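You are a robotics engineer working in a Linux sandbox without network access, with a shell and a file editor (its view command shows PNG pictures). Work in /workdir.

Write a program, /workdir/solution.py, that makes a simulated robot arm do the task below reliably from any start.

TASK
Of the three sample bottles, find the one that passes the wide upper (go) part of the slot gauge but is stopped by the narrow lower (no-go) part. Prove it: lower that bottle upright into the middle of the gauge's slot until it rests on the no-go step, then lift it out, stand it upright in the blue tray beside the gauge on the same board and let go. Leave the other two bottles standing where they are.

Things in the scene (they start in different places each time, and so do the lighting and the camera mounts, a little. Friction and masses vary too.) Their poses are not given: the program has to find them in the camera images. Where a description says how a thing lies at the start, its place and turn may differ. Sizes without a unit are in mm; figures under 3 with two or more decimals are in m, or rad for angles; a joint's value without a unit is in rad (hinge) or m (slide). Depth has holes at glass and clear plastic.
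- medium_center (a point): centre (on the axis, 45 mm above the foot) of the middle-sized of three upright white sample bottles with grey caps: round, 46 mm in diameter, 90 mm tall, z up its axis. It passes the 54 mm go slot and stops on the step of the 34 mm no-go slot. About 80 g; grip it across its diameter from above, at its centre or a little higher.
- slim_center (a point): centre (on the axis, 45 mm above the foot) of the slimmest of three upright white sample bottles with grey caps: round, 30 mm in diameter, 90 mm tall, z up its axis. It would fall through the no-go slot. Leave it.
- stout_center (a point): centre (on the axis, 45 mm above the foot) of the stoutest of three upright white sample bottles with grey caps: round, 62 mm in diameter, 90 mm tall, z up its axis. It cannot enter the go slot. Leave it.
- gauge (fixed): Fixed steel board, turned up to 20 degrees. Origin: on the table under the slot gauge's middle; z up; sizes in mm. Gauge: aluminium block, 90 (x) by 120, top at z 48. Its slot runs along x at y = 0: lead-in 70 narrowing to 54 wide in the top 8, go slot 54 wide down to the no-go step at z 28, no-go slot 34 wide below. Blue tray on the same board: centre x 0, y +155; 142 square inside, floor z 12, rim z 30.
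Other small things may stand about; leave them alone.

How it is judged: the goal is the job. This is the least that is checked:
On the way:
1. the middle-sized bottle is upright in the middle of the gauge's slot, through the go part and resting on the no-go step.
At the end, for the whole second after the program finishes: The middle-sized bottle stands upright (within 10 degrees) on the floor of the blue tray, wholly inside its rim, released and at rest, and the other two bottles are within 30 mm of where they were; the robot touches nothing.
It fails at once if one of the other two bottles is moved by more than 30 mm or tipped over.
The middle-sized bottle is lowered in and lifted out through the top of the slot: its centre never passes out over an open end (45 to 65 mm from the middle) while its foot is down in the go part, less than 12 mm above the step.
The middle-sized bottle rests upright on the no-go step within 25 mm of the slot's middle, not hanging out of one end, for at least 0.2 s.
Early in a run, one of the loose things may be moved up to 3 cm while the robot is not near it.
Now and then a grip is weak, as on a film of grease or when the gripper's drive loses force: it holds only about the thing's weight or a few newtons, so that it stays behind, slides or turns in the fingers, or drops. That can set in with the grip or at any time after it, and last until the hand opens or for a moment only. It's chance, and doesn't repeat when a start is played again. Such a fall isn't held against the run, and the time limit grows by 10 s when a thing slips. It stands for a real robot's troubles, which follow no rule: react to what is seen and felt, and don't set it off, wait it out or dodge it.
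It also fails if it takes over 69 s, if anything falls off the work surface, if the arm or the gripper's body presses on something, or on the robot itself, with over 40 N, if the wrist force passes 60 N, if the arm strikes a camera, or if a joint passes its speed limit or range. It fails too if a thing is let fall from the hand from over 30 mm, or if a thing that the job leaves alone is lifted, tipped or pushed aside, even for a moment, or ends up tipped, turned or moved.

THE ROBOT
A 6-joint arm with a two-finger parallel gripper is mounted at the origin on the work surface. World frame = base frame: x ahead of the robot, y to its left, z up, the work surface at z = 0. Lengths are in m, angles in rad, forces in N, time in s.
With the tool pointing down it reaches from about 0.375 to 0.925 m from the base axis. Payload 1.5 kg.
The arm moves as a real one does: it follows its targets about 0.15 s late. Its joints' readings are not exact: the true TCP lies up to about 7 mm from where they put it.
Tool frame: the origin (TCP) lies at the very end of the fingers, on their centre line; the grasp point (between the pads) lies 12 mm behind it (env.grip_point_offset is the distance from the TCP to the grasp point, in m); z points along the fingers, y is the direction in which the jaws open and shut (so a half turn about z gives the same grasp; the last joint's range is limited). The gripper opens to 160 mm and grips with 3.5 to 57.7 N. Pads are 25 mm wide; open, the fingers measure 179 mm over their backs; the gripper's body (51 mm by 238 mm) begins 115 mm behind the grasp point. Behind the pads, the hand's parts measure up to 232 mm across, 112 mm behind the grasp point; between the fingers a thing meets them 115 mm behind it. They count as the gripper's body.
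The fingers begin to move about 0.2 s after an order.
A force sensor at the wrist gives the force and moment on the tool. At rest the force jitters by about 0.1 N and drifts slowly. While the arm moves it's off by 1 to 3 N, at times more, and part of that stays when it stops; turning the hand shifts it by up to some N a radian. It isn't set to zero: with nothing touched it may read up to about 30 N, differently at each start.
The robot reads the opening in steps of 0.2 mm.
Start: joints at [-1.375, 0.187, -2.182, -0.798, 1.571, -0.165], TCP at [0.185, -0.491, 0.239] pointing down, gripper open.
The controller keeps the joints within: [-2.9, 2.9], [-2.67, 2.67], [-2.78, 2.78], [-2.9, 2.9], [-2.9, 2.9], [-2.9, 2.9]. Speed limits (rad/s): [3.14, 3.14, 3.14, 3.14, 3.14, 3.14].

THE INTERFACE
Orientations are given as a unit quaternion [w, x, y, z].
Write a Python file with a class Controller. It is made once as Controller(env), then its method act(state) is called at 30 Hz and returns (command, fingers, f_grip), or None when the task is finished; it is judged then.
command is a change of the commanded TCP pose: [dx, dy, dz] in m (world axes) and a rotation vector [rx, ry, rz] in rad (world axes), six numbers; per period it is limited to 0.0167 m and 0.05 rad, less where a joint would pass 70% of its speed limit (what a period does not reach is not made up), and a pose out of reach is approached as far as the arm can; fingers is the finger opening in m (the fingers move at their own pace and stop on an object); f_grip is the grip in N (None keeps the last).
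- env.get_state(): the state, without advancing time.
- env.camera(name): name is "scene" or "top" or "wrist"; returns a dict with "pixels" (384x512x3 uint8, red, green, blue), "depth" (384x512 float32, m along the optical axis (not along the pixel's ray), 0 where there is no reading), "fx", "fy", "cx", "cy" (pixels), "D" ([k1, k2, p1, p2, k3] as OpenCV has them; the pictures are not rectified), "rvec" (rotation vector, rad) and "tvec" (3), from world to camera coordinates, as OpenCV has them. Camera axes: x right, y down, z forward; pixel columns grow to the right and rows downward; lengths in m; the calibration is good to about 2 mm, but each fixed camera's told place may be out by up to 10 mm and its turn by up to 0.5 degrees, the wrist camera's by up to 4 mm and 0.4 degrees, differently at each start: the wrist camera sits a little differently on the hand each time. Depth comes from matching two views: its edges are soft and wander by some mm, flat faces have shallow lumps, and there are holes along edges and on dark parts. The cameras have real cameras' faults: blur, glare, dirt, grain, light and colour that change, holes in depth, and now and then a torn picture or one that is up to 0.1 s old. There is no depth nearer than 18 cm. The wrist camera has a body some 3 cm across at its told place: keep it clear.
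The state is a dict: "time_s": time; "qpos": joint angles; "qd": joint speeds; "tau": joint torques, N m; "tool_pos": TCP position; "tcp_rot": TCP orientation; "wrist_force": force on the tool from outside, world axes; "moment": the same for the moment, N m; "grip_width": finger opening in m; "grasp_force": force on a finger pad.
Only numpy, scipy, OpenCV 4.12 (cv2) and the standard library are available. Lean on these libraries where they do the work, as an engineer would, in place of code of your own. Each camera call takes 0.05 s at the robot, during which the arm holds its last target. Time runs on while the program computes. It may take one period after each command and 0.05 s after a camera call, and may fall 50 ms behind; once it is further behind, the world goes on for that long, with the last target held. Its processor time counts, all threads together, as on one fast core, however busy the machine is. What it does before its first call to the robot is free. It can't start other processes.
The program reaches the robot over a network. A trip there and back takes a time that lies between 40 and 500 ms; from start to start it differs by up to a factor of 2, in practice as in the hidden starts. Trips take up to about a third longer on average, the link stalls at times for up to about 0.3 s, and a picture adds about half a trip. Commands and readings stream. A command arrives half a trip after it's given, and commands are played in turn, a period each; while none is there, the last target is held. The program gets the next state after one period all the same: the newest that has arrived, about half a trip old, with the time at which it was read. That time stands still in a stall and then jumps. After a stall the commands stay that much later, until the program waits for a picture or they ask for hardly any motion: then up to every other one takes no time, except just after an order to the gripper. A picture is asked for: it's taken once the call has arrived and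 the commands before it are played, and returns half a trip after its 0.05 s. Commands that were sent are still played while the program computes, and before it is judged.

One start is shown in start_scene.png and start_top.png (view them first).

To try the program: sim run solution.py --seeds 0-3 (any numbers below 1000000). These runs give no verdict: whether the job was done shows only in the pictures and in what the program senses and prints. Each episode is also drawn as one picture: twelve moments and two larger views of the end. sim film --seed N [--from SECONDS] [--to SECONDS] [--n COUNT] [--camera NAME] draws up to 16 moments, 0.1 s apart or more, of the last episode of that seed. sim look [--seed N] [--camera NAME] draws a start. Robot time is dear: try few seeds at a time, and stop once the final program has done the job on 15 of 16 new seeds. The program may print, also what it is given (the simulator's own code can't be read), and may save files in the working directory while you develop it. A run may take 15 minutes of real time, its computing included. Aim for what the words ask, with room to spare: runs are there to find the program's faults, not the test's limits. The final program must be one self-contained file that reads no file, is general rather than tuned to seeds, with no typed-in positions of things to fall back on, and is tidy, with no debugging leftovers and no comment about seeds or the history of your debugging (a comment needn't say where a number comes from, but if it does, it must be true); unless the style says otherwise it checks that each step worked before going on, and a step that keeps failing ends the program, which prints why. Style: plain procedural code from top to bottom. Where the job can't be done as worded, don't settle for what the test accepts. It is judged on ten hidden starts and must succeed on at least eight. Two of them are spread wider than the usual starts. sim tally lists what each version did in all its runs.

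View /workdir/start_scene.png

View /workdir/start_top.png

```bash
cd /workdir; ls -la; sim --help; sim run --help; sim look --help; sim film --help; nproc; python3 -c "import matplotlib; print(1)"
```

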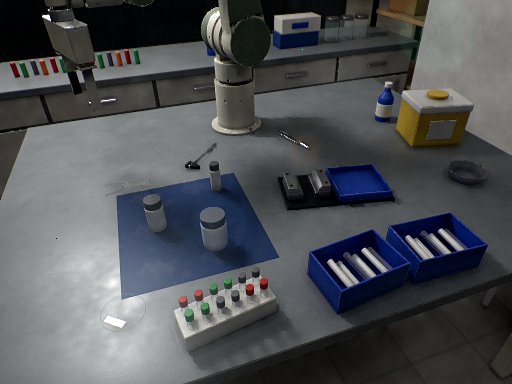

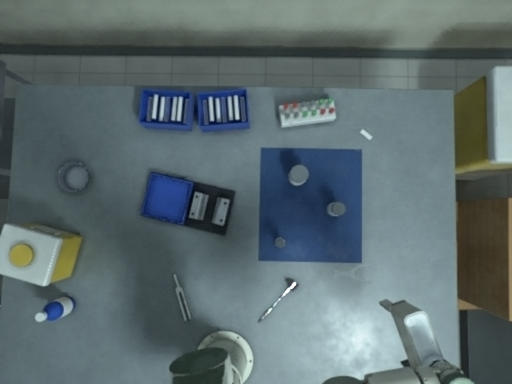

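```text
total 504
drwxr-xr-x  3 agent agent   4096 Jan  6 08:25 .
drwxr-xr-x 23 root  root    4096 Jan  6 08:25 ..
drwxr-xr-x  2 agent agent   4096 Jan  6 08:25 pics
-rw-r--r--  1 agent agent 289421 Jan  1  1970 start_scene.png
-rw-r--r--  1 agent agent 209972 Jan  1  1970 start_top.png
usage: sim [-h] {run,look,film,tally} ...

positional arguments:
  {run,look,film,tally}

options:
  -h, --help            show this help message and exit
usage: sim run [-h] [--seeds SEEDS] [--film] program

positional arguments:
  program

options:
  -h, --help     show this help message and exit
  --seeds SEEDS
  --film
usage: sim look [-h] [--seed SEED] [--camera CAMERA]

options:
  -h, --help       show this help message and exit
  --seed SEED
  --camera CAMERA
usage: sim film [-h] [--seed SEED] [--from START] [--to STOP] [--n N]
                [--camera CAMERA]

options:
  -h, --help       show this help message and exit
  --seed SEED
  --from START
  --to STOP
  --n N
  --camera CAMERA
4
Traceback (most recent call last):
  File "<string>", line 1, in <module>
    import matplotlib; print(1)
    ^^^^^^^^^^^^^^^^^
ModuleNotFoundError: No module named 'matplotlib'
```

```bash
cd /workdir; cat > probe.py <<'E'
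import numpy as np, pickle, time, os
class Controller:
    def __init__(s, env):
        s.env=env; s.n=0
        st=env.get_state()
        print(st, env.grip_point_offset)
        d={}
        for c in ("top","scene","wrist"):
            d[c]=env.camera(c); print(c, env.get_state()["time_s"], {k:v for k,v in d[c].items() if k not in("pixels","depth")})
        i=0
        while os.path.exists(f"data/s{i}.pkl"): i+=1
        pickle.dump(d,open(f"data/s{i}.pkl","wb")); print("saved",i)
    def act(s, st):
        s.n+=1
        if s.n>3: return None
        print(st["time_s"])
        return np.zeros(6),0.16,None
E
mkdir -p data; time sim run probe.py --seeds 0-5; ls pics data
```

```text
seed 0: ran (2.51 s)
  peaks (forces smoothed over 0.04 s; joint_speed as a share of its limit): {'wrist_N': 0.03, 'joint_speed': 0.0}
  printed:
    {'time_s': 0.0, 'qpos': array([-1.37520396,  0.19246396, -2.18157467, -0.79188927,  1.57079693,
           -0.16520482]), 'qd': array([ 5.98487971e-04, -3.26650644e-04, -8.82972494e-04, -1.00497703e-03,
           -1.45711120e-03,  8.24499447e-05]), 'tau': array([-9.79281814e-02, -3.17214670e+01,  2.16864383e+01, -4.98860016e+00,
            4.81624443e-03,  5.29825109e-03]), 'tool_pos': array([ 0.18489745, -0.48902978,  0.23446315]), 'tcp_rot': array([-0.00395265,  0.82248909, -0.56875256, -0.00407419]), 'wrist_force': array([  5.02880983,   9.72948681, -16.30097977]), 'moment': array([ 0.31783906, -0.01271728,  0.09132152]), 'grasp_force': 0.0, 'grip_width': 0.159885} 0.0115
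    top 0.2333 {'fx': 341.26933333333335, 'fy': 341.26933333333335, 'cx': 255.5, 'cy': 191.5, 'D': array([-0.05,  0.06,  0.  ,  0.  ,  0.  ]), 'rvec': array([ 2.1770471 , -2.19922675,  0.07612915]), 'tvec': array([-0.11249845,  0.57462677,  1.16139446])}
    scene 0.5917 {'fx': 368.848, 'fy': 368.73066666666665, 'cx': 257.58, 'cy': 191.2493333333333, 'D': array([ 7.630e-03, -4.988e-02, -9.000e-05, -4.700e-04,  3.309e-02]), 'rvec': array([ 1.85142028,  1.37628838, -0.67801114]), 'tvec': array([-0.06313831, -0.29280694,  1.46490315])}
    wrist 0.8917 {'fx': 394.952, 'fy': 394.952, 'cx': 253.036, 'cy': 173.66, 'D': array([0., 0., 0., 0., 0.]), 'rvec': array([-0.54950291,  3.01770741,  0.40749659]), 'tvec': array([-0.00867765,  0.47026389,  0.57822296])}
    saved 2
    0.8917
    0.925
    0.9583
seed 1: ran (2.72 s)
  peaks (forces smoothed over 0.04 s; joint_speed as a share of its limit): {'wrist_N': 0.03, 'joint_speed': 0.0}
  printed:
    {'time_s': 0.0, 'qpos': array([-1.37520147,  0.19246624, -2.18157813, -0.79189174,  1.57079763,
           -0.16519826]), 'qd': array([-0.00036868,  0.00035514, -0.00067669, -0.0004811 ,  0.00123422,
            0.0013028 ]), 'tau': array([-9.50594015e-02, -3.17388144e+01,  2.16929858e+01, -4.98663554e+00,
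            1.94349085e-02,  1.23259773e-02]), 'tool_pos': array([ 0.18489859, -0.48902796,  0.23446097]), 'tcp_rot': array([-0.00395402,  0.82248792, -0.56875423, -0.00407514]), 'wrist_force': array([ 1.46659487, -9.22969106, -4.20219471]), 'moment': array([0.0301852 , 0.00226041, 0.01771629]), 'grasp_force': 0.0, 'grip_width': 0.159885} 0.0115
    top 0.275 {'fx': 341.26933333333335, 'fy': 341.26933333333335, 'cx': 255.5, 'cy': 191.5, 'D': array([-0.05,  0.06,  0.  ,  0.  ,  0.  ]), 'rvec': array([ 2.15843479, -2.20311387,  0.08036865]), 'tvec': array([-0.08942726,  0.56434259,  1.17680139])}
    scene 0.6917 {'fx': 368.848, 'fy': 368.73066666666665, 'cx': 257.58, 'cy': 191.2493333333333, 'D': array([ 7.630e-03, -4.988e-02, -9.000e-05, -4.700e-04,  3.309e-02]), 'rvec': array([ 1.84353748,  1.32793127, -0.67775062]), 'tvec': array([-0.0857383 , -0.28634117,  1.45731724])}
    wrist 1.0917 {'fx': 394.952, 'fy': 394.952, 'cx': 253.036, 'cy': 173.66, 'D': array([0., 0., 0., 0., 0.]), 'rvec': array([-0.54950288,  3.01770744,  0.40749647]), 'tvec': array([-0.00867987,  0.47026236,  0.57822842])}
    saved 1
    1.0917
    1.0917
    1.0917
seed 2: ran (2.52 s)
  peaks (forces smoothed over 0.04 s; joint_speed as a share of its limit): {'wrist_N': 0.03, 'joint_speed': 0.0}
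  printed:
    {'time_s': 0.0, 'qpos': array([-1.37519814,  0.19246632, -2.18157654, -0.79188951,  1.57079494,
           -0.16519627]), 'qd': array([-5.43094816e-04, -5.18083478e-04,  1.40702839e-03,  8.17330266e-05,
            5.56534168e-04, -9.45954548e-04]), 'tau': array([-9.78806571e-02, -3.17504756e+01,  2.16859213e+01, -4.98886389e+00,
            6.01663286e-03, -9.52277658e-03]), 'tool_pos': array([ 0.18489953, -0.48902768,  0.23446117]), 'tcp_rot': array([-0.0039533 ,  0.82248831, -0.56875367, -0.00407635]), 'wrist_force': array([ -0.37541791,  -3.55467066, -13.9768949 ]), 'moment': array([ 0.08241514, -0.20961859,  0.05228684]), 'grasp_force': 0.0, 'grip_width': 0.159885} 0.0115
    top 0.275 {'fx': 341.26933333333335, 'fy': 341.26933333333335, 'cx': 255.5, 'cy': 191.5, 'D': array([-0.05,  0.06,  0.  ,  0.  ,  0.  ]), 'rvec': array([ 2.20896702, -2.18166681,  0.10781523]), 'tvec': array([-0.12498601,  0.57320625,  1.18583476])}
    scene 0.6 {'fx': 368.848, 'fy': 368.73066666666665, 'cx': 257.58, 'cy': 191.2493333333333, 'D': array([ 7.630e-03, -4.988e-02, -9.000e-05, -4.700e-04,  3.309e-02]), 'rvec': array([ 1.85441867,  1.37763221, -0.71107927]), 'tvec': array([-0.04799427, -0.30738402,  1.46734381])}
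    wrist 0.9083 {'fx': 394.952, 'fy': 394.952, 'cx': 253.036, 'cy': 173.66, 'D': array([0., 0., 0., 0., 0.]), 'rvec': array([-0.54950302,  3.01770693,  0.40749646]), 'tvec': array([-0.00867922,  0.47025573,  0.57823173])}
    saved 0
    0.9083
    0.95
    0.9833
seed 3: ran (2.95 s)
  peaks (forces smoothed over 0.04 s; joint_speed as a share of its limit): {'wrist_N': 0.03, 'joint_speed': 0.0}
  printed:
    {'time_s': 0.0, 'qpos': array([-1.37520054,  0.19246587, -2.18157902, -0.79188979,  1.57080097,
           -0.16519957]), 'qd': array([-0.00077342,  0.00080739,  0.00067069,  0.00036014, -0.00056722,
           -0.00061751]), 'tau': array([-1.08952980e-01, -3.17700676e+01,  2.16829409e+01, -4.97402213e+00,
            1.22593072e-02, -1.89053156e-03]), 'tool_pos': array([ 0.18489976, -0.48902667,  0.23446037]), 'tcp_rot': array([-0.00395608,  0.82248855, -0.56875331, -0.00407486]), 'wrist_force': array([ 4.57847383, -0.03954706,  0.38628545]), 'moment': array([-0.01005512, -0.05810959,  0.04205051]), 'grasp_force': 0.0, 'grip_width': 0.159885} 0.0115
    top 0.3333 {'fx': 341.26933333333335, 'fy': 341.26933333333335, 'cx': 255.5, 'cy': 191.5, 'D': array([-0.05,  0.06,  0.  ,  0.  ,  0.  ]), 'rvec': array([ 2.22174459, -2.17030948,  0.03891644]), 'tvec': array([-0.10809711,  0.54850628,  1.20375048])}
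    scene 0.7917 {'fx': 368.848, 'fy': 368.73066666666665, 'cx': 257.58, 'cy': 191.2493333333333, 'D': array([ 7.630e-03, -4.988e-02, -9.000e-05, -4.700e-04,  3.309e-02]), 'rvec': array([ 1.85657217,  1.37320274, -0.69392932]), 'tvec': array([-0.05224033, -0.31412667,  1.47146358])}
    wrist 1.2583 {'fx': 394.952, 'fy': 394.952, 'cx': 253.036, 'cy': 173.66, 'D': array([0., 0., 0., 0., 0.]), 'rvec': array([-0.54950283,  3.01770768,  0.40749655]), 'tvec': array([-0.00867759,  0.4702605 ,  0.5782259 ])}
    saved 3
    1.2583
    1.2583
    1.2833
seed 4: ran (2.85 s)
  peaks (forces smoothed over 0.04 s; joint_speed as a share of its limit): {'wrist_N': 0.03, 'joint_speed': 0.0}
  printed:
    {'time_s': 0.0, 'qpos': array([-1.37520089,  0.19246634, -2.18157724, -0.7918878 ,  1.57079815,
           -0.16519974]), 'qd': array([-0.00025376,  0.00043978,  0.00011982, -0.00104718, -0.00093645,
            0.00041514]), 'tau': array([-1.00187765e-01, -3.17607400e+01,  2.16828817e+01, -4.98361772e+00,
           -5.81432453e-03, -7.23266692e-03]), 'tool_pos': array([ 0.18489889, -0.4890272 ,  0.2344605 ]), 'tcp_rot': array([-0.00395531,  0.8224885 , -0.56875338, -0.00407609]), 'wrist_force': array([-11.37081865,  -0.93180387,  -3.4505546 ]), 'moment': array([-0.04996735,  0.3115013 ,  0.09366377]), 'grasp_force': 0.0, 'grip_width': 0.159885} 0.0115
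    top 0.3083 {'fx': 341.26933333333335, 'fy': 341.26933333333335, 'cx': 255.5, 'cy': 191.5, 'D': array([-0.05,  0.06,  0.  ,  0.  ,  0.  ]), 'rvec': array([ 2.18129067, -2.15972359,  0.06960947]), 'tvec': array([-0.09981858,  0.57142767,  1.17440276])}
    scene 0.7083 {'fx': 368.848, 'fy': 368.73066666666665, 'cx': 257.58, 'cy': 191.2493333333333, 'D': array([ 7.630e-03, -4.988e-02, -9.000e-05, -4.700e-04,  3.309e-02]), 'rvec': array([ 1.83488763,  1.35400003, -0.71666722]), 'tvec': array([-0.07004291, -0.25896265,  1.47427427])}
    wrist 1.175 {'fx': 394.952, 'fy': 394.952, 'cx': 253.036, 'cy': 173.66, 'D': array([0., 0., 0., 0., 0.]), 'rvec': array([-0.54950273,  3.01770711,  0.40749705]), 'tvec': array([-0.00868143,  0.4702641 ,  0.57822948])}
    saved 4
    1.175
    1.175
    1.2
seed 5: ran (3.15 s)
  peaks (forces smoothed over 0.04 s; joint_speed as a share of its limit): {'wrist_N': 0.03, 'joint_speed': 0.0}
  printed:
    {'time_s': 0.0, 'qpos': array([-1.37520035,  0.19246371, -2.18157788, -0.79189357,  1.57079862,
           -0.16520285]), 'qd': array([ 2.79144955e-04,  1.58465146e-03, -1.64228731e-04, -1.67119542e-03,
            1.40126102e-04,  6.04596627e-05]), 'tau': array([-9.88792159e-02, -3.17849862e+01,  2.16696312e+01, -4.97752032e+00,
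           -9.36494925e-03,  6.16557302e-03]), 'tool_pos': array([ 0.18489958, -0.48902859,  0.23446275]), 'tcp_rot': array([-0.00395278,  0.82248956, -0.56875189, -0.00407313]), 'wrist_force': array([  2.25309489, -11.45352586,  -2.22987137]), 'moment': array([-0.78527054, -0.08889144, -0.34530704]), 'grasp_force': 0.0, 'grip_width': 0.159885} 0.0115
    top 0.4917 {'fx': 341.26933333333335, 'fy': 341.26933333333335, 'cx': 255.5, 'cy': 191.5, 'D': array([-0.05,  0.06,  0.  ,  0.  ,  0.  ]), 'rvec': array([ 2.1780348 , -2.21823051,  0.08863917]), 'tvec': array([-0.10547931,  0.56071829,  1.17084674])}
    scene 0.95 {'fx': 368.848, 'fy': 368.73066666666665, 'cx': 257.58, 'cy': 191.2493333333333, 'D': array([ 7.630e-03, -4.988e-02, -9.000e-05, -4.700e-04,  3.309e-02]), 'rvec': array([ 1.83733885,  1.37324026, -0.67884182]), 'tvec': array([-0.05739194, -0.29392084,  1.46853896])}
    wrist 1.4333 {'fx': 394.952, 'fy': 394.952, 'cx': 253.036, 'cy': 173.66, 'D': array([0., 0., 0., 0., 0.]), 'rvec': array([-0.54950312,  3.0177072 ,  0.40749669]), 'tvec': array([-0.00867744,  0.47025635,  0.57822824])}
    saved 5
    1.4333
    1.4667
    1.5
seed 0 drawn, picture: /workdir/pics/film_6_0.png
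seed 1 drawn, picture: /workdir/pics/film_6_1.png
seed 2 drawn, picture: /workdir/pics/film_6_2.png
seed 3 drawn, picture: /workdir/pics/film_6_3.png
seed 4 drawn, picture: /workdir/pics/film_6_4.png
seed 5 drawn, picture: /workdir/pics/film_6_5.png
6 run
data:
s0.pkl
s1.pkl
s2.pkl
s3.pkl
s4.pkl
s5.pkl

pics:
film_6_0.png
film_6_1.png
film_6_2.png
film_6_3.png
film_6_4.png
film_6_5.png

real	0m11.889s
user	0m0.026s
sys	0m0.004s
```

```bash
cd /workdir; cat > v.py <<'E'
import pickle,cv2,numpy as np
rows=[]
for i in range(6):
    d=pickle.load(open(f"data/s{i}.pkl","rb"))
    rows.append(d["top"]["pixels"][...,::-1])
cv2.imwrite("a.png",np.vstack([np.hstack(rows[:3]),np.hstack(rows[3:])]))
def hm(c):
    K=np.array([[c["fx"],0,c["cx"]],[0,c["fy"],c["cy"]],[0,0,1]])
    u,v=np.meshgrid(np.arange(512),np.arange(384))
    n=cv2.undistortPoints(np.stack([u,v],-1).reshape(-1,1,2).astype(np.float32),K,c["D"]).reshape(384,512,2)
    P=np.dstack([n,np.ones((384,512))])*c["depth"][...,None]
    R=cv2.Rodrigues(c["rvec"])[0]
    print(-R.T@c["tvec"],R)
    W=(P-c["tvec"])@R
    im=cv2.applyColorMap(np.clip((W[...,2]+.02)/.13*255,0,255).astype(np.uint8),cv2.COLORMAP_TURBO); im[c["depth"]==0]=0
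    return im
d=pickle.load(open("data/s0.pkl","rb"))
cv2.imwrite("b.png",np.vstack([np.hstack([d[c]["pixels"][...,::-1] for c in d]),np.hstack([hm(d[c]) for c in d])]))
E
python3 v.py
```

View /workdir/a.png

View /workdir/b.png

View /workdir/pics/film_6_0.png

```text
[ 0.4853768  -0.08903942  1.22754729] [[ 0.01151876 -0.99962717  0.02475575]
 [-0.99719729 -0.01331403 -0.07362266]
 [ 0.07392481 -0.02383832 -0.99697886]]
[ 1.32205287 -0.32532547  0.6294647 ] [[ 0.2805433   0.95969121 -0.0169776 ]
 [ 0.56974316 -0.18073378 -0.80170321]
 [-0.77245595  0.21523959 -0.59748116]]
[ 0.2054491  -0.57095788  0.43285735] [[-9.35842080e-01 -3.52419090e-01 -6.22201828e-04]
 [-3.39961916e-01  9.02294212e-01  2.65124596e-01]
 [-9.28735599e-02  2.48326279e-01 -9.64213960e-01]]
```

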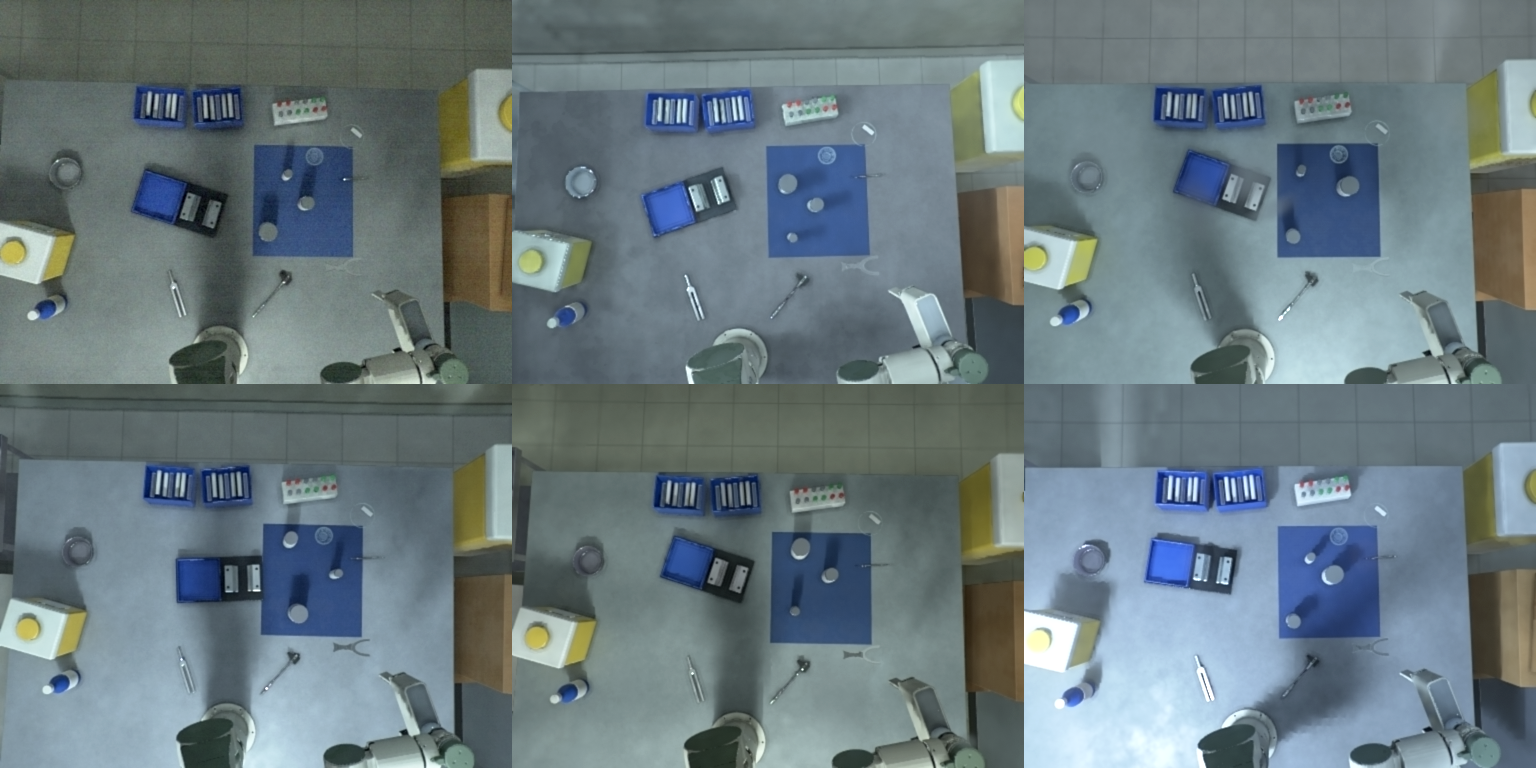

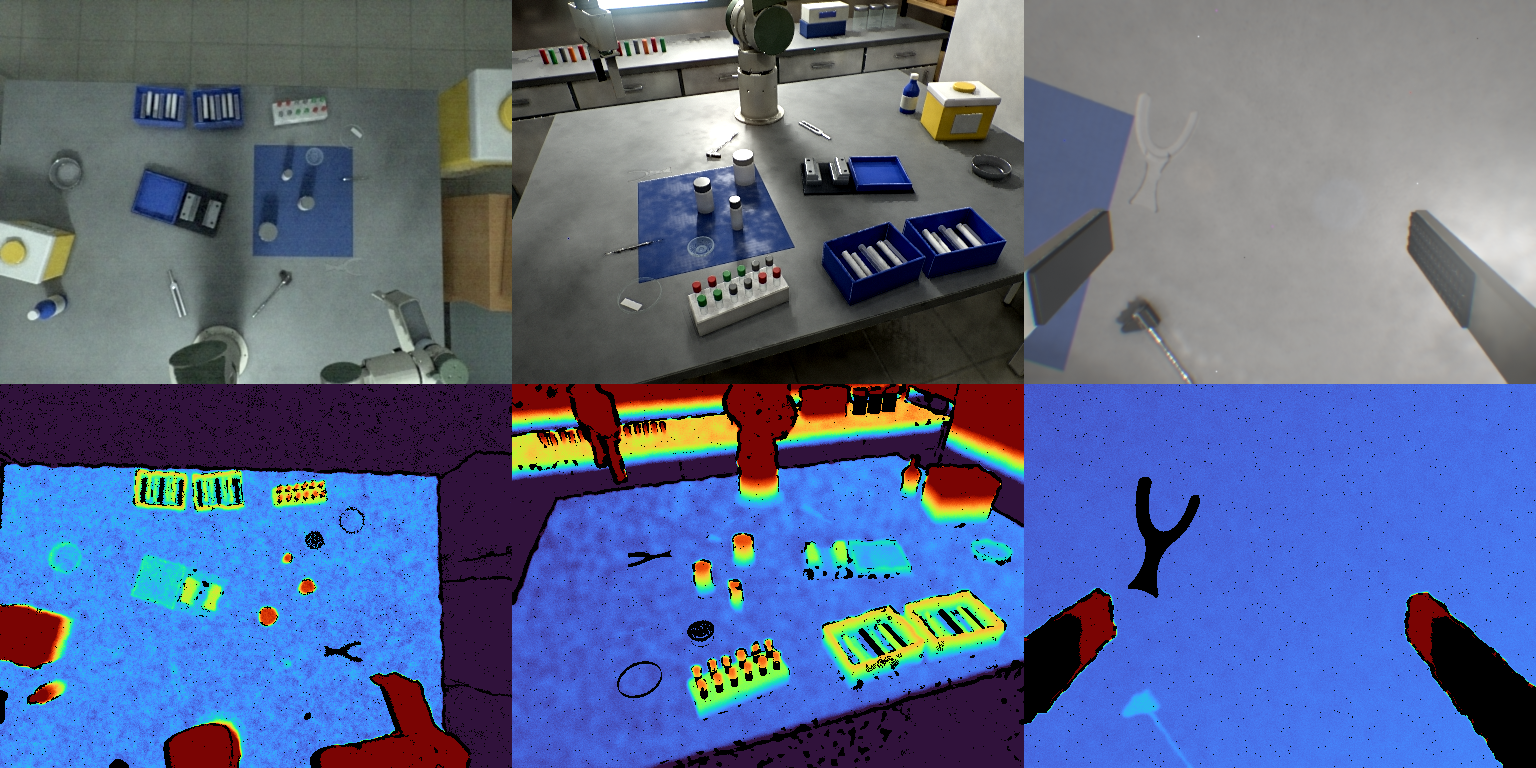

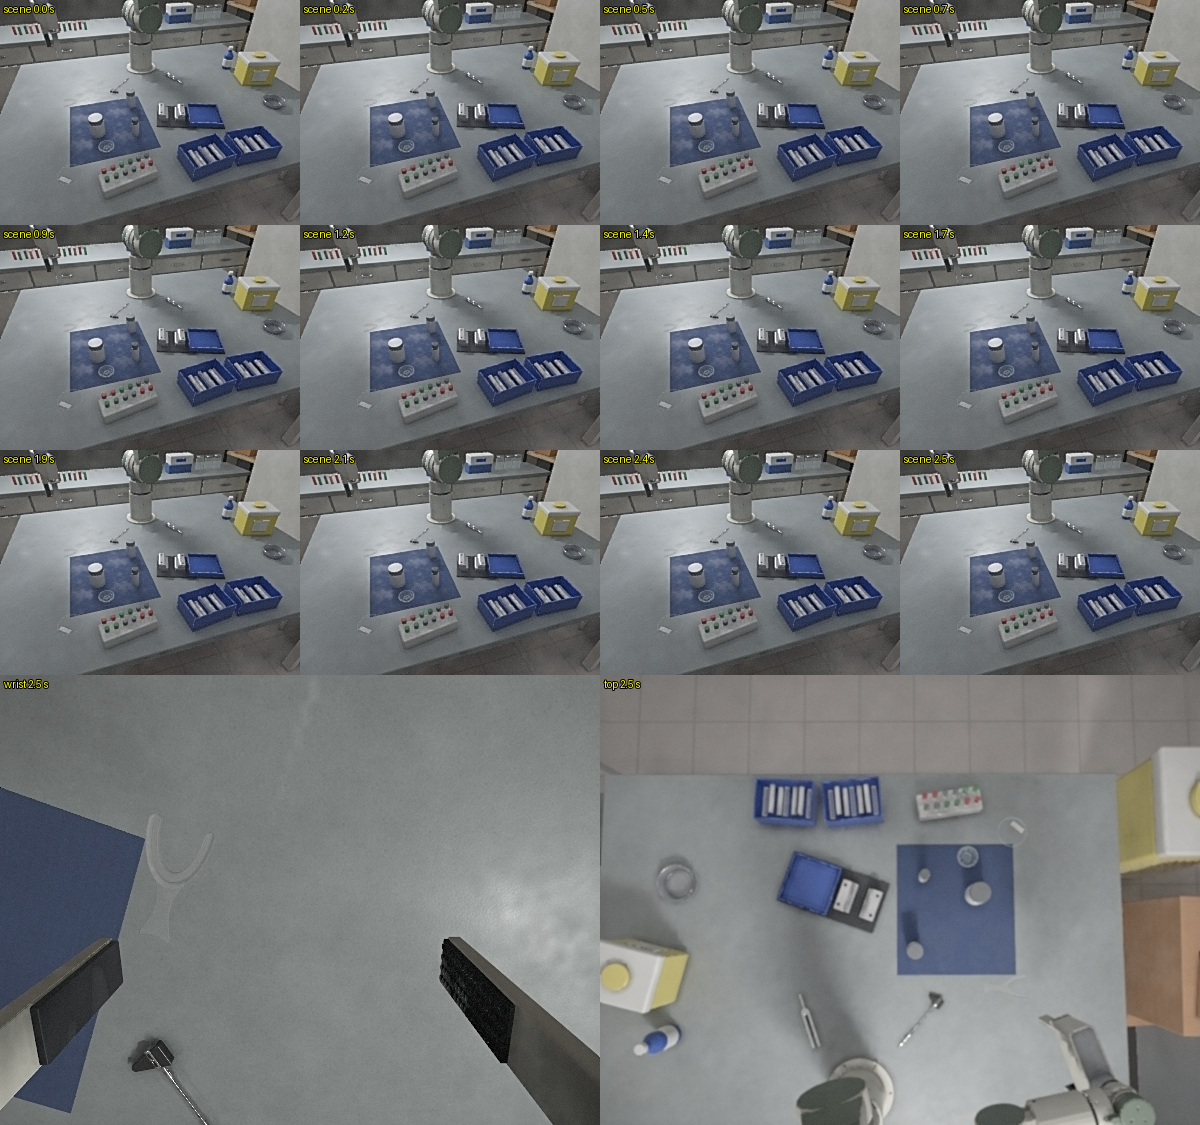

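```bash
cd /workdir; cat > per.py <<'E'
import cv2, numpy as np
from scipy import ndimage
def cloud(c):
    K=np.array([[c["fx"],0,c["cx"]],[0,c["fy"],c["cy"]],[0,0,1]])
    u,v=np.meshgrid(np.arange(512),np.arange(384))
    n=cv2.undistortPoints(np.stack([u,v],-1).reshape(-1,1,2).astype(np.float32),K,c["D"]).reshape(384,512,2)
    P=np.dstack([n,np.ones((384,512))])*c["depth"][...,None]
    R=cv2.Rodrigues(c["rvec"])[0]
    W=(P-c["tvec"])@R
    W[c["depth"]==0]=np.nan
    return W
def level(W):
    p=W[::4,::4].reshape(-1,3); p=p[np.abs(p[:,2])<.03]
    A=np.c_[p[:,:2],np.ones(len(p))]; k=np.array([0,0,np.median(p[:,2])])
    for t in (.01,.006,.004,.003):
        m=np.abs(p[:,2]-A@k)<t; k=np.linalg.lstsq(A[m],p[m,2],rcond=None)[0]
    W=W.copy(); W[...,2]-=W[...,0]*k[0]+W[...,1]*k[1]+k[2]
    return W,k
def blobs(c,W):
    lab,n=ndimage.label(W[...,2]>.06); out=[]
    for i in range(1,n+1):
        p=W[lab==i]
        if len(p)<12: continue
        h=np.percentile(p[:,2],90)
        if not .07<h<.11: continue
        q=p[p[:,2]>h-.02]
        (x,y),r=cv2.minEnclosingCircle(q[:,:2].astype(np.float32))
        ev=np.linalg.eigvalsh(np.cov(q[:,:2].T))
        near=np.hypot(W[...,0]-x,W[...,1]-y); ring=(near>r+.012)&(near<r+.03)
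        out.append((x,y,h,2*r,*(4*np.sqrt(ev)),np.mean(W[ring][:,2]>.025)))
    return np.array(out)
def gauge(c,W):
    cell=.004; x0,y0=.15,-.7; n=(350,230)
    p=W.reshape(-1,3); px=c["pixels"].reshape(-1,3).astype(np.float32); ok=(p[:,2]>-.03)
    i=((p[ok,1]-y0)/cell).round().astype(int); j=((p[ok,0]-x0)/cell).round().astype(int)
    m=(i>=0)&(i<n[0])&(j>=0)&(j<n[1]); idx=(i*n[1]+j)[m]
    cnt=cv2.GaussianBlur(np.bincount(idx,minlength=n[0]*n[1]).reshape(n).astype(np.float32),(0,0),.8)
    H=cv2.GaussianBlur(np.bincount(idx,np.minimum(p[ok,2][m],.08),n[0]*n[1]).reshape(n).astype(np.float32),(0,0),.8)/(cnt+1e-4)
    best=[]
    g=np.arange(-62,63)*cell; X,Y=np.meshgrid(g,g)
    for a in np.radians(np.arange(-46,47,2)):
        x=X*np.cos(a)+Y*np.sin(a); y=-X*np.sin(a)+Y*np.cos(a)
        T=np.zeros_like(x); ty=y-.155
        T[(abs(x)<.08)&(y>-.075)&(y<.235)]=.008
        T[(abs(x)<.075)&(abs(ty)<.075)]=.024; T[(abs(x)<.071)&(abs(ty)<.071)]=.012
        b=(abs(x)<.045)&(abs(y)<.06); T[b]=np.interp(abs(y[b]),[.016,.018,.026,.028,.035],[.008,.028,.028,.04,.048])
        M=((abs(x)<.095)&(y>-.085)&(y<.245)).astype(np.float32)
        S=(cv2.matchTemplate(H*H,M,cv2.TM_CCORR)-2*cv2.matchTemplate(H,(T*M).astype(np.float32),cv2.TM_CCORR)+np.sum(T*T*M))/M.sum()
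        v,_,l,_=cv2.minMaxLoc(S); best.append((v**.5,x0+(l[0]+62)*cell,y0+(l[1]+62)*cell,a))
    return min(best)
if __name__=="__main__":
    import pickle,time
    np.set_printoptions(precision=4,suppress=True)
    for i in range(6):
        c=pickle.load(open(f"data/s{i}.pkl","rb"))["top"]; t=time.time()
        W,k=level(cloud(c)); print(k); print(blobs(c,W)); print(np.array(gauge(c,W)),time.time()-t)
E
python3 per.py
```

```text
[0.0031 0.0015 0.0022]
[[ 0.8938 -0.3129  0.0799  0.0176  0.0146  0.0212  0.9078]
 [ 0.8939 -0.3421  0.0821  0.0203  0.012   0.0275  0.712 ]
 [ 0.8915 -0.2857  0.08    0.0231  0.0127  0.0253  0.8284]
 [ 0.8837 -0.2534  0.0807  0.0206  0.0135  0.0249  0.8514]
 [ 0.8757 -0.1962  0.0802  0.0223  0.0147  0.0259  0.5804]
 [ 0.8755 -0.2272  0.0853  0.0143  0.0137  0.0192  0.9608]
 [ 0.862  -0.3213  0.0815  0.0246  0.0237  0.0252  0.6735]
 [ 0.858  -0.291   0.0788  0.0272  0.0204  0.0288  0.6613]
 [ 0.8533 -0.2585  0.0827  0.0255  0.0179  0.0262  0.6688]
 [ 0.8472 -0.2297  0.0829  0.0224  0.0161  0.0267  0.6561]
 [ 0.8442 -0.2002  0.0794  0.024   0.0205  0.0254  0.4651]
 [ 0.6339 -0.2243  0.09    0.0252  0.0223  0.0274  0.    ]
 [ 0.5366 -0.2908  0.0935  0.0455  0.0411  0.0447  0.0285]
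 [ 0.4357 -0.1582  0.0927  0.0571  0.054   0.0558  0.    ]]
[ 0.006   0.51    0.076  -0.2793] 0.12125945091247559
[-0.0028  0.0064 -0.0026]
[[ 0.8826 -0.3321  0.0783  0.0179  0.011   0.0214  0.6439]
 [ 0.8784 -0.2991  0.0813  0.019   0.0132  0.0217  0.8854]
 [ 0.8727 -0.2724  0.0818  0.0158  0.0133  0.0198  0.9021]
 [ 0.8679 -0.241   0.0785  0.0163  0.0157  0.0184  0.8805]
 [ 0.8611 -0.2142  0.0805  0.0133  0.0139  0.0166  0.9276]
 [ 0.8582 -0.1851  0.0794  0.0209  0.0188  0.0221  0.5644]
 [ 0.8509 -0.3354  0.0839  0.0269  0.0131  0.031   0.5054]
 [ 0.8457 -0.2793  0.081   0.0252  0.0192  0.0285  0.7071]
 [ 0.8464 -0.3042  0.079   0.0256  0.0151  0.0277  0.7012]
 [ 0.8363 -0.2175  0.0799  0.0204  0.0144  0.0242  0.7423]
 [ 0.8342 -0.2453  0.0791  0.0181  0.0158  0.0204  0.6724]
 [ 0.8282 -0.1914  0.0814  0.0217  0.0168  0.0261  0.4669]
 [ 0.5858 -0.1692  0.0942  0.0547  0.0484  0.054   0.0026]
 [ 0.5143 -0.2649  0.0937  0.0444  0.0361  0.0437  0.0223]
 [ 0.4045 -0.1812  0.0903  0.0241  0.0209  0.0268  0.    ]]
[0.0057 0.562  0.104  0.3142] 0.11186075210571289
[-0.0018  0.0021  0.0032]
[[ 0.8945 -0.3473  0.0814  0.0196  0.0174  0.0209  0.6741]
 [ 0.8934 -0.3126  0.0765  0.0184  0.0136  0.0242  0.8889]
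 [ 0.8883 -0.281   0.0775  0.0222  0.0116  0.0234  0.8556]
 [ 0.8849 -0.2537  0.0784  0.0225  0.0165  0.0232  0.8177]
 [ 0.8734  0.1375  0.0705  0.0467  0.0074  0.0513  0.6429]
 [ 0.8772 -0.2241  0.0808  0.0186  0.0176  0.0209  0.88  ]
 [ 0.8712 -0.1944  0.0783  0.016   0.0158  0.0196  0.5918]
 [ 0.8632 -0.3175  0.0818  0.0281  0.0168  0.0317  0.6988]
 [ 0.8637 -0.3491  0.0822  0.0215  0.0203  0.0241  0.4938]
 [ 0.859  -0.289   0.0787  0.0232  0.0112  0.0268  0.7157]
 [ 0.8507 -0.2592  0.0805  0.0158  0.0129  0.0197  0.6857]
 [ 0.8463 -0.2297  0.0817  0.023   0.0183  0.0253  0.6516]
 [ 0.8396 -0.2019  0.0776  0.019   0.0131  0.02    0.5538]
 [ 0.6458 -0.1918  0.0896  0.0254  0.0228  0.026   0.0068]
 [ 0.5887 -0.3458  0.0928  0.0615  0.0576  0.0614  0.01  ]
 [ 0.4254 -0.1613  0.0914  0.0416  0.0388  0.0428  0.    ]]
[ 0.0054  0.574   0.008  -0.3491] 0.1128532886505127
[-0.0014 -0.0055  0.007 ]
[[ 0.8891 -0.3467  0.0842  0.0209  0.015   0.0254  0.6687]
 [ 0.8855 -0.2892  0.0763  0.0246  0.0143  0.0284  0.8212]
 [ 0.8842 -0.3192  0.0805  0.0164  0.0148  0.0182  0.9404]
 [ 0.8789 -0.258   0.076   0.0167  0.0133  0.0209  0.9097]
 [ 0.8728 -0.23    0.0835  0.0218  0.0159  0.0219  0.8857]
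 [ 0.8707 -0.1956  0.0806  0.0171  0.0172  0.0191  0.4952]
 [ 0.857  -0.351   0.0887  0.0191  0.0151  0.023   0.5326]
 [ 0.8506 -0.2951  0.0798  0.0224  0.0177  0.0259  0.7226]
 [ 0.8526 -0.326   0.0815  0.021   0.0185  0.0249  0.6571]
 [ 0.8397 -0.2672  0.0813  0.0214  0.0211  0.023   0.5974]
 [ 0.838  -0.2051  0.079   0.0212  0.018   0.023   0.4615]
 [ 0.8411 -0.2347  0.0804  0.023   0.0184  0.028   0.6688]
 [ 0.6774 -0.21    0.0929  0.0423  0.0343  0.0443  0.0118]
 [ 0.5608 -0.37    0.0945  0.0304  0.018   0.0333  0.0103]
 [ 0.424  -0.2428  0.0916  0.0586  0.0523  0.0575  0.0047]]
[ 0.0055  0.542  -0.048   0.0349] 0.11177492141723633
[-0.0014  0.0027 -0.0106]
[[ 0.8868 -0.3425  0.0796  0.0234  0.0193  0.027   0.5692]
 [ 0.8763 -0.3089  0.0848  0.0158  0.0123  0.0183  0.9272]
 [ 0.8766 -0.2837  0.0804  0.0201  0.0155  0.0233  0.8662]
 [ 0.8696 -0.2516  0.0821  0.0165  0.0167  0.0208  0.9392]
 [ 0.8664 -0.1917  0.0822  0.0176  0.0175  0.0207  0.5654]
 [ 0.8661 -0.2234  0.0808  0.0161  0.0157  0.0193  0.9595]
 [ 0.8514 -0.3473  0.08    0.022   0.0196  0.0236  0.484 ]
 [ 0.8454 -0.3178  0.081   0.0205  0.0169  0.023   0.6209]
 [ 0.8438 -0.2857  0.0818  0.0217  0.0162  0.0239  0.6472]
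 [ 0.8361 -0.2271  0.087   0.0219  0.0132  0.0246  0.6436]
 [ 0.8403 -0.2606  0.0802  0.0216  0.0187  0.0239  0.6538]
 [ 0.8336 -0.1979  0.0812  0.0243  0.018   0.0253  0.4702]
 [ 0.6661 -0.2082  0.093   0.0619  0.0491  0.0618  0.0171]
 [ 0.5739 -0.3088  0.0943  0.0374  0.0324  0.0383  0.    ]
 [ 0.4515 -0.191   0.0935  0.0218  0.02    0.023   0.    ]]
[ 0.0054  0.574   0.048  -0.3142] 0.11098575592041016
[-0.0018  0.0005  0.0029]
[[ 0.8854 -0.3433  0.0794  0.0208  0.011   0.0248  0.6993]
 [ 0.8756 -0.2889  0.0808  0.0219  0.0146  0.0273  0.8639]
 [ 0.8777 -0.3177  0.0812  0.0211  0.015   0.0239  0.8947]
 [ 0.8718 -0.2524  0.0803  0.0212  0.0163  0.0241  0.9085]
 [ 0.8639 -0.1954  0.0819  0.0184  0.0148  0.0229  0.5477]
 [ 0.8658 -0.2206  0.0843  0.0153  0.0111  0.0188  0.9527]
 [ 0.8523 -0.3471  0.081   0.0235  0.0189  0.0245  0.563 ]
 [ 0.8512 -0.3201  0.0779  0.0228  0.0147  0.025   0.7483]
 [ 0.8401 -0.2308  0.0815  0.0244  0.0207  0.0256  0.7057]
 [ 0.84   -0.2618  0.0799  0.0241  0.0208  0.0254  0.6851]
 [ 0.8403 -0.2902  0.0803  0.0196  0.0153  0.024   0.6678]
 [ 0.8345 -0.2008  0.0773  0.0206  0.0144  0.0255  0.5474]
 [ 0.6128 -0.2194  0.0881  0.0242  0.0204  0.0255  0.    ]
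 [ 0.557  -0.2966  0.0918  0.0622  0.0512  0.0602  0.0024]
 [ 0.4051 -0.1548  0.0911  0.039   0.0363  0.0397  0.    ]]
[ 0.0054  0.59    0.116  -0.1396] 0.1107168197631836
```

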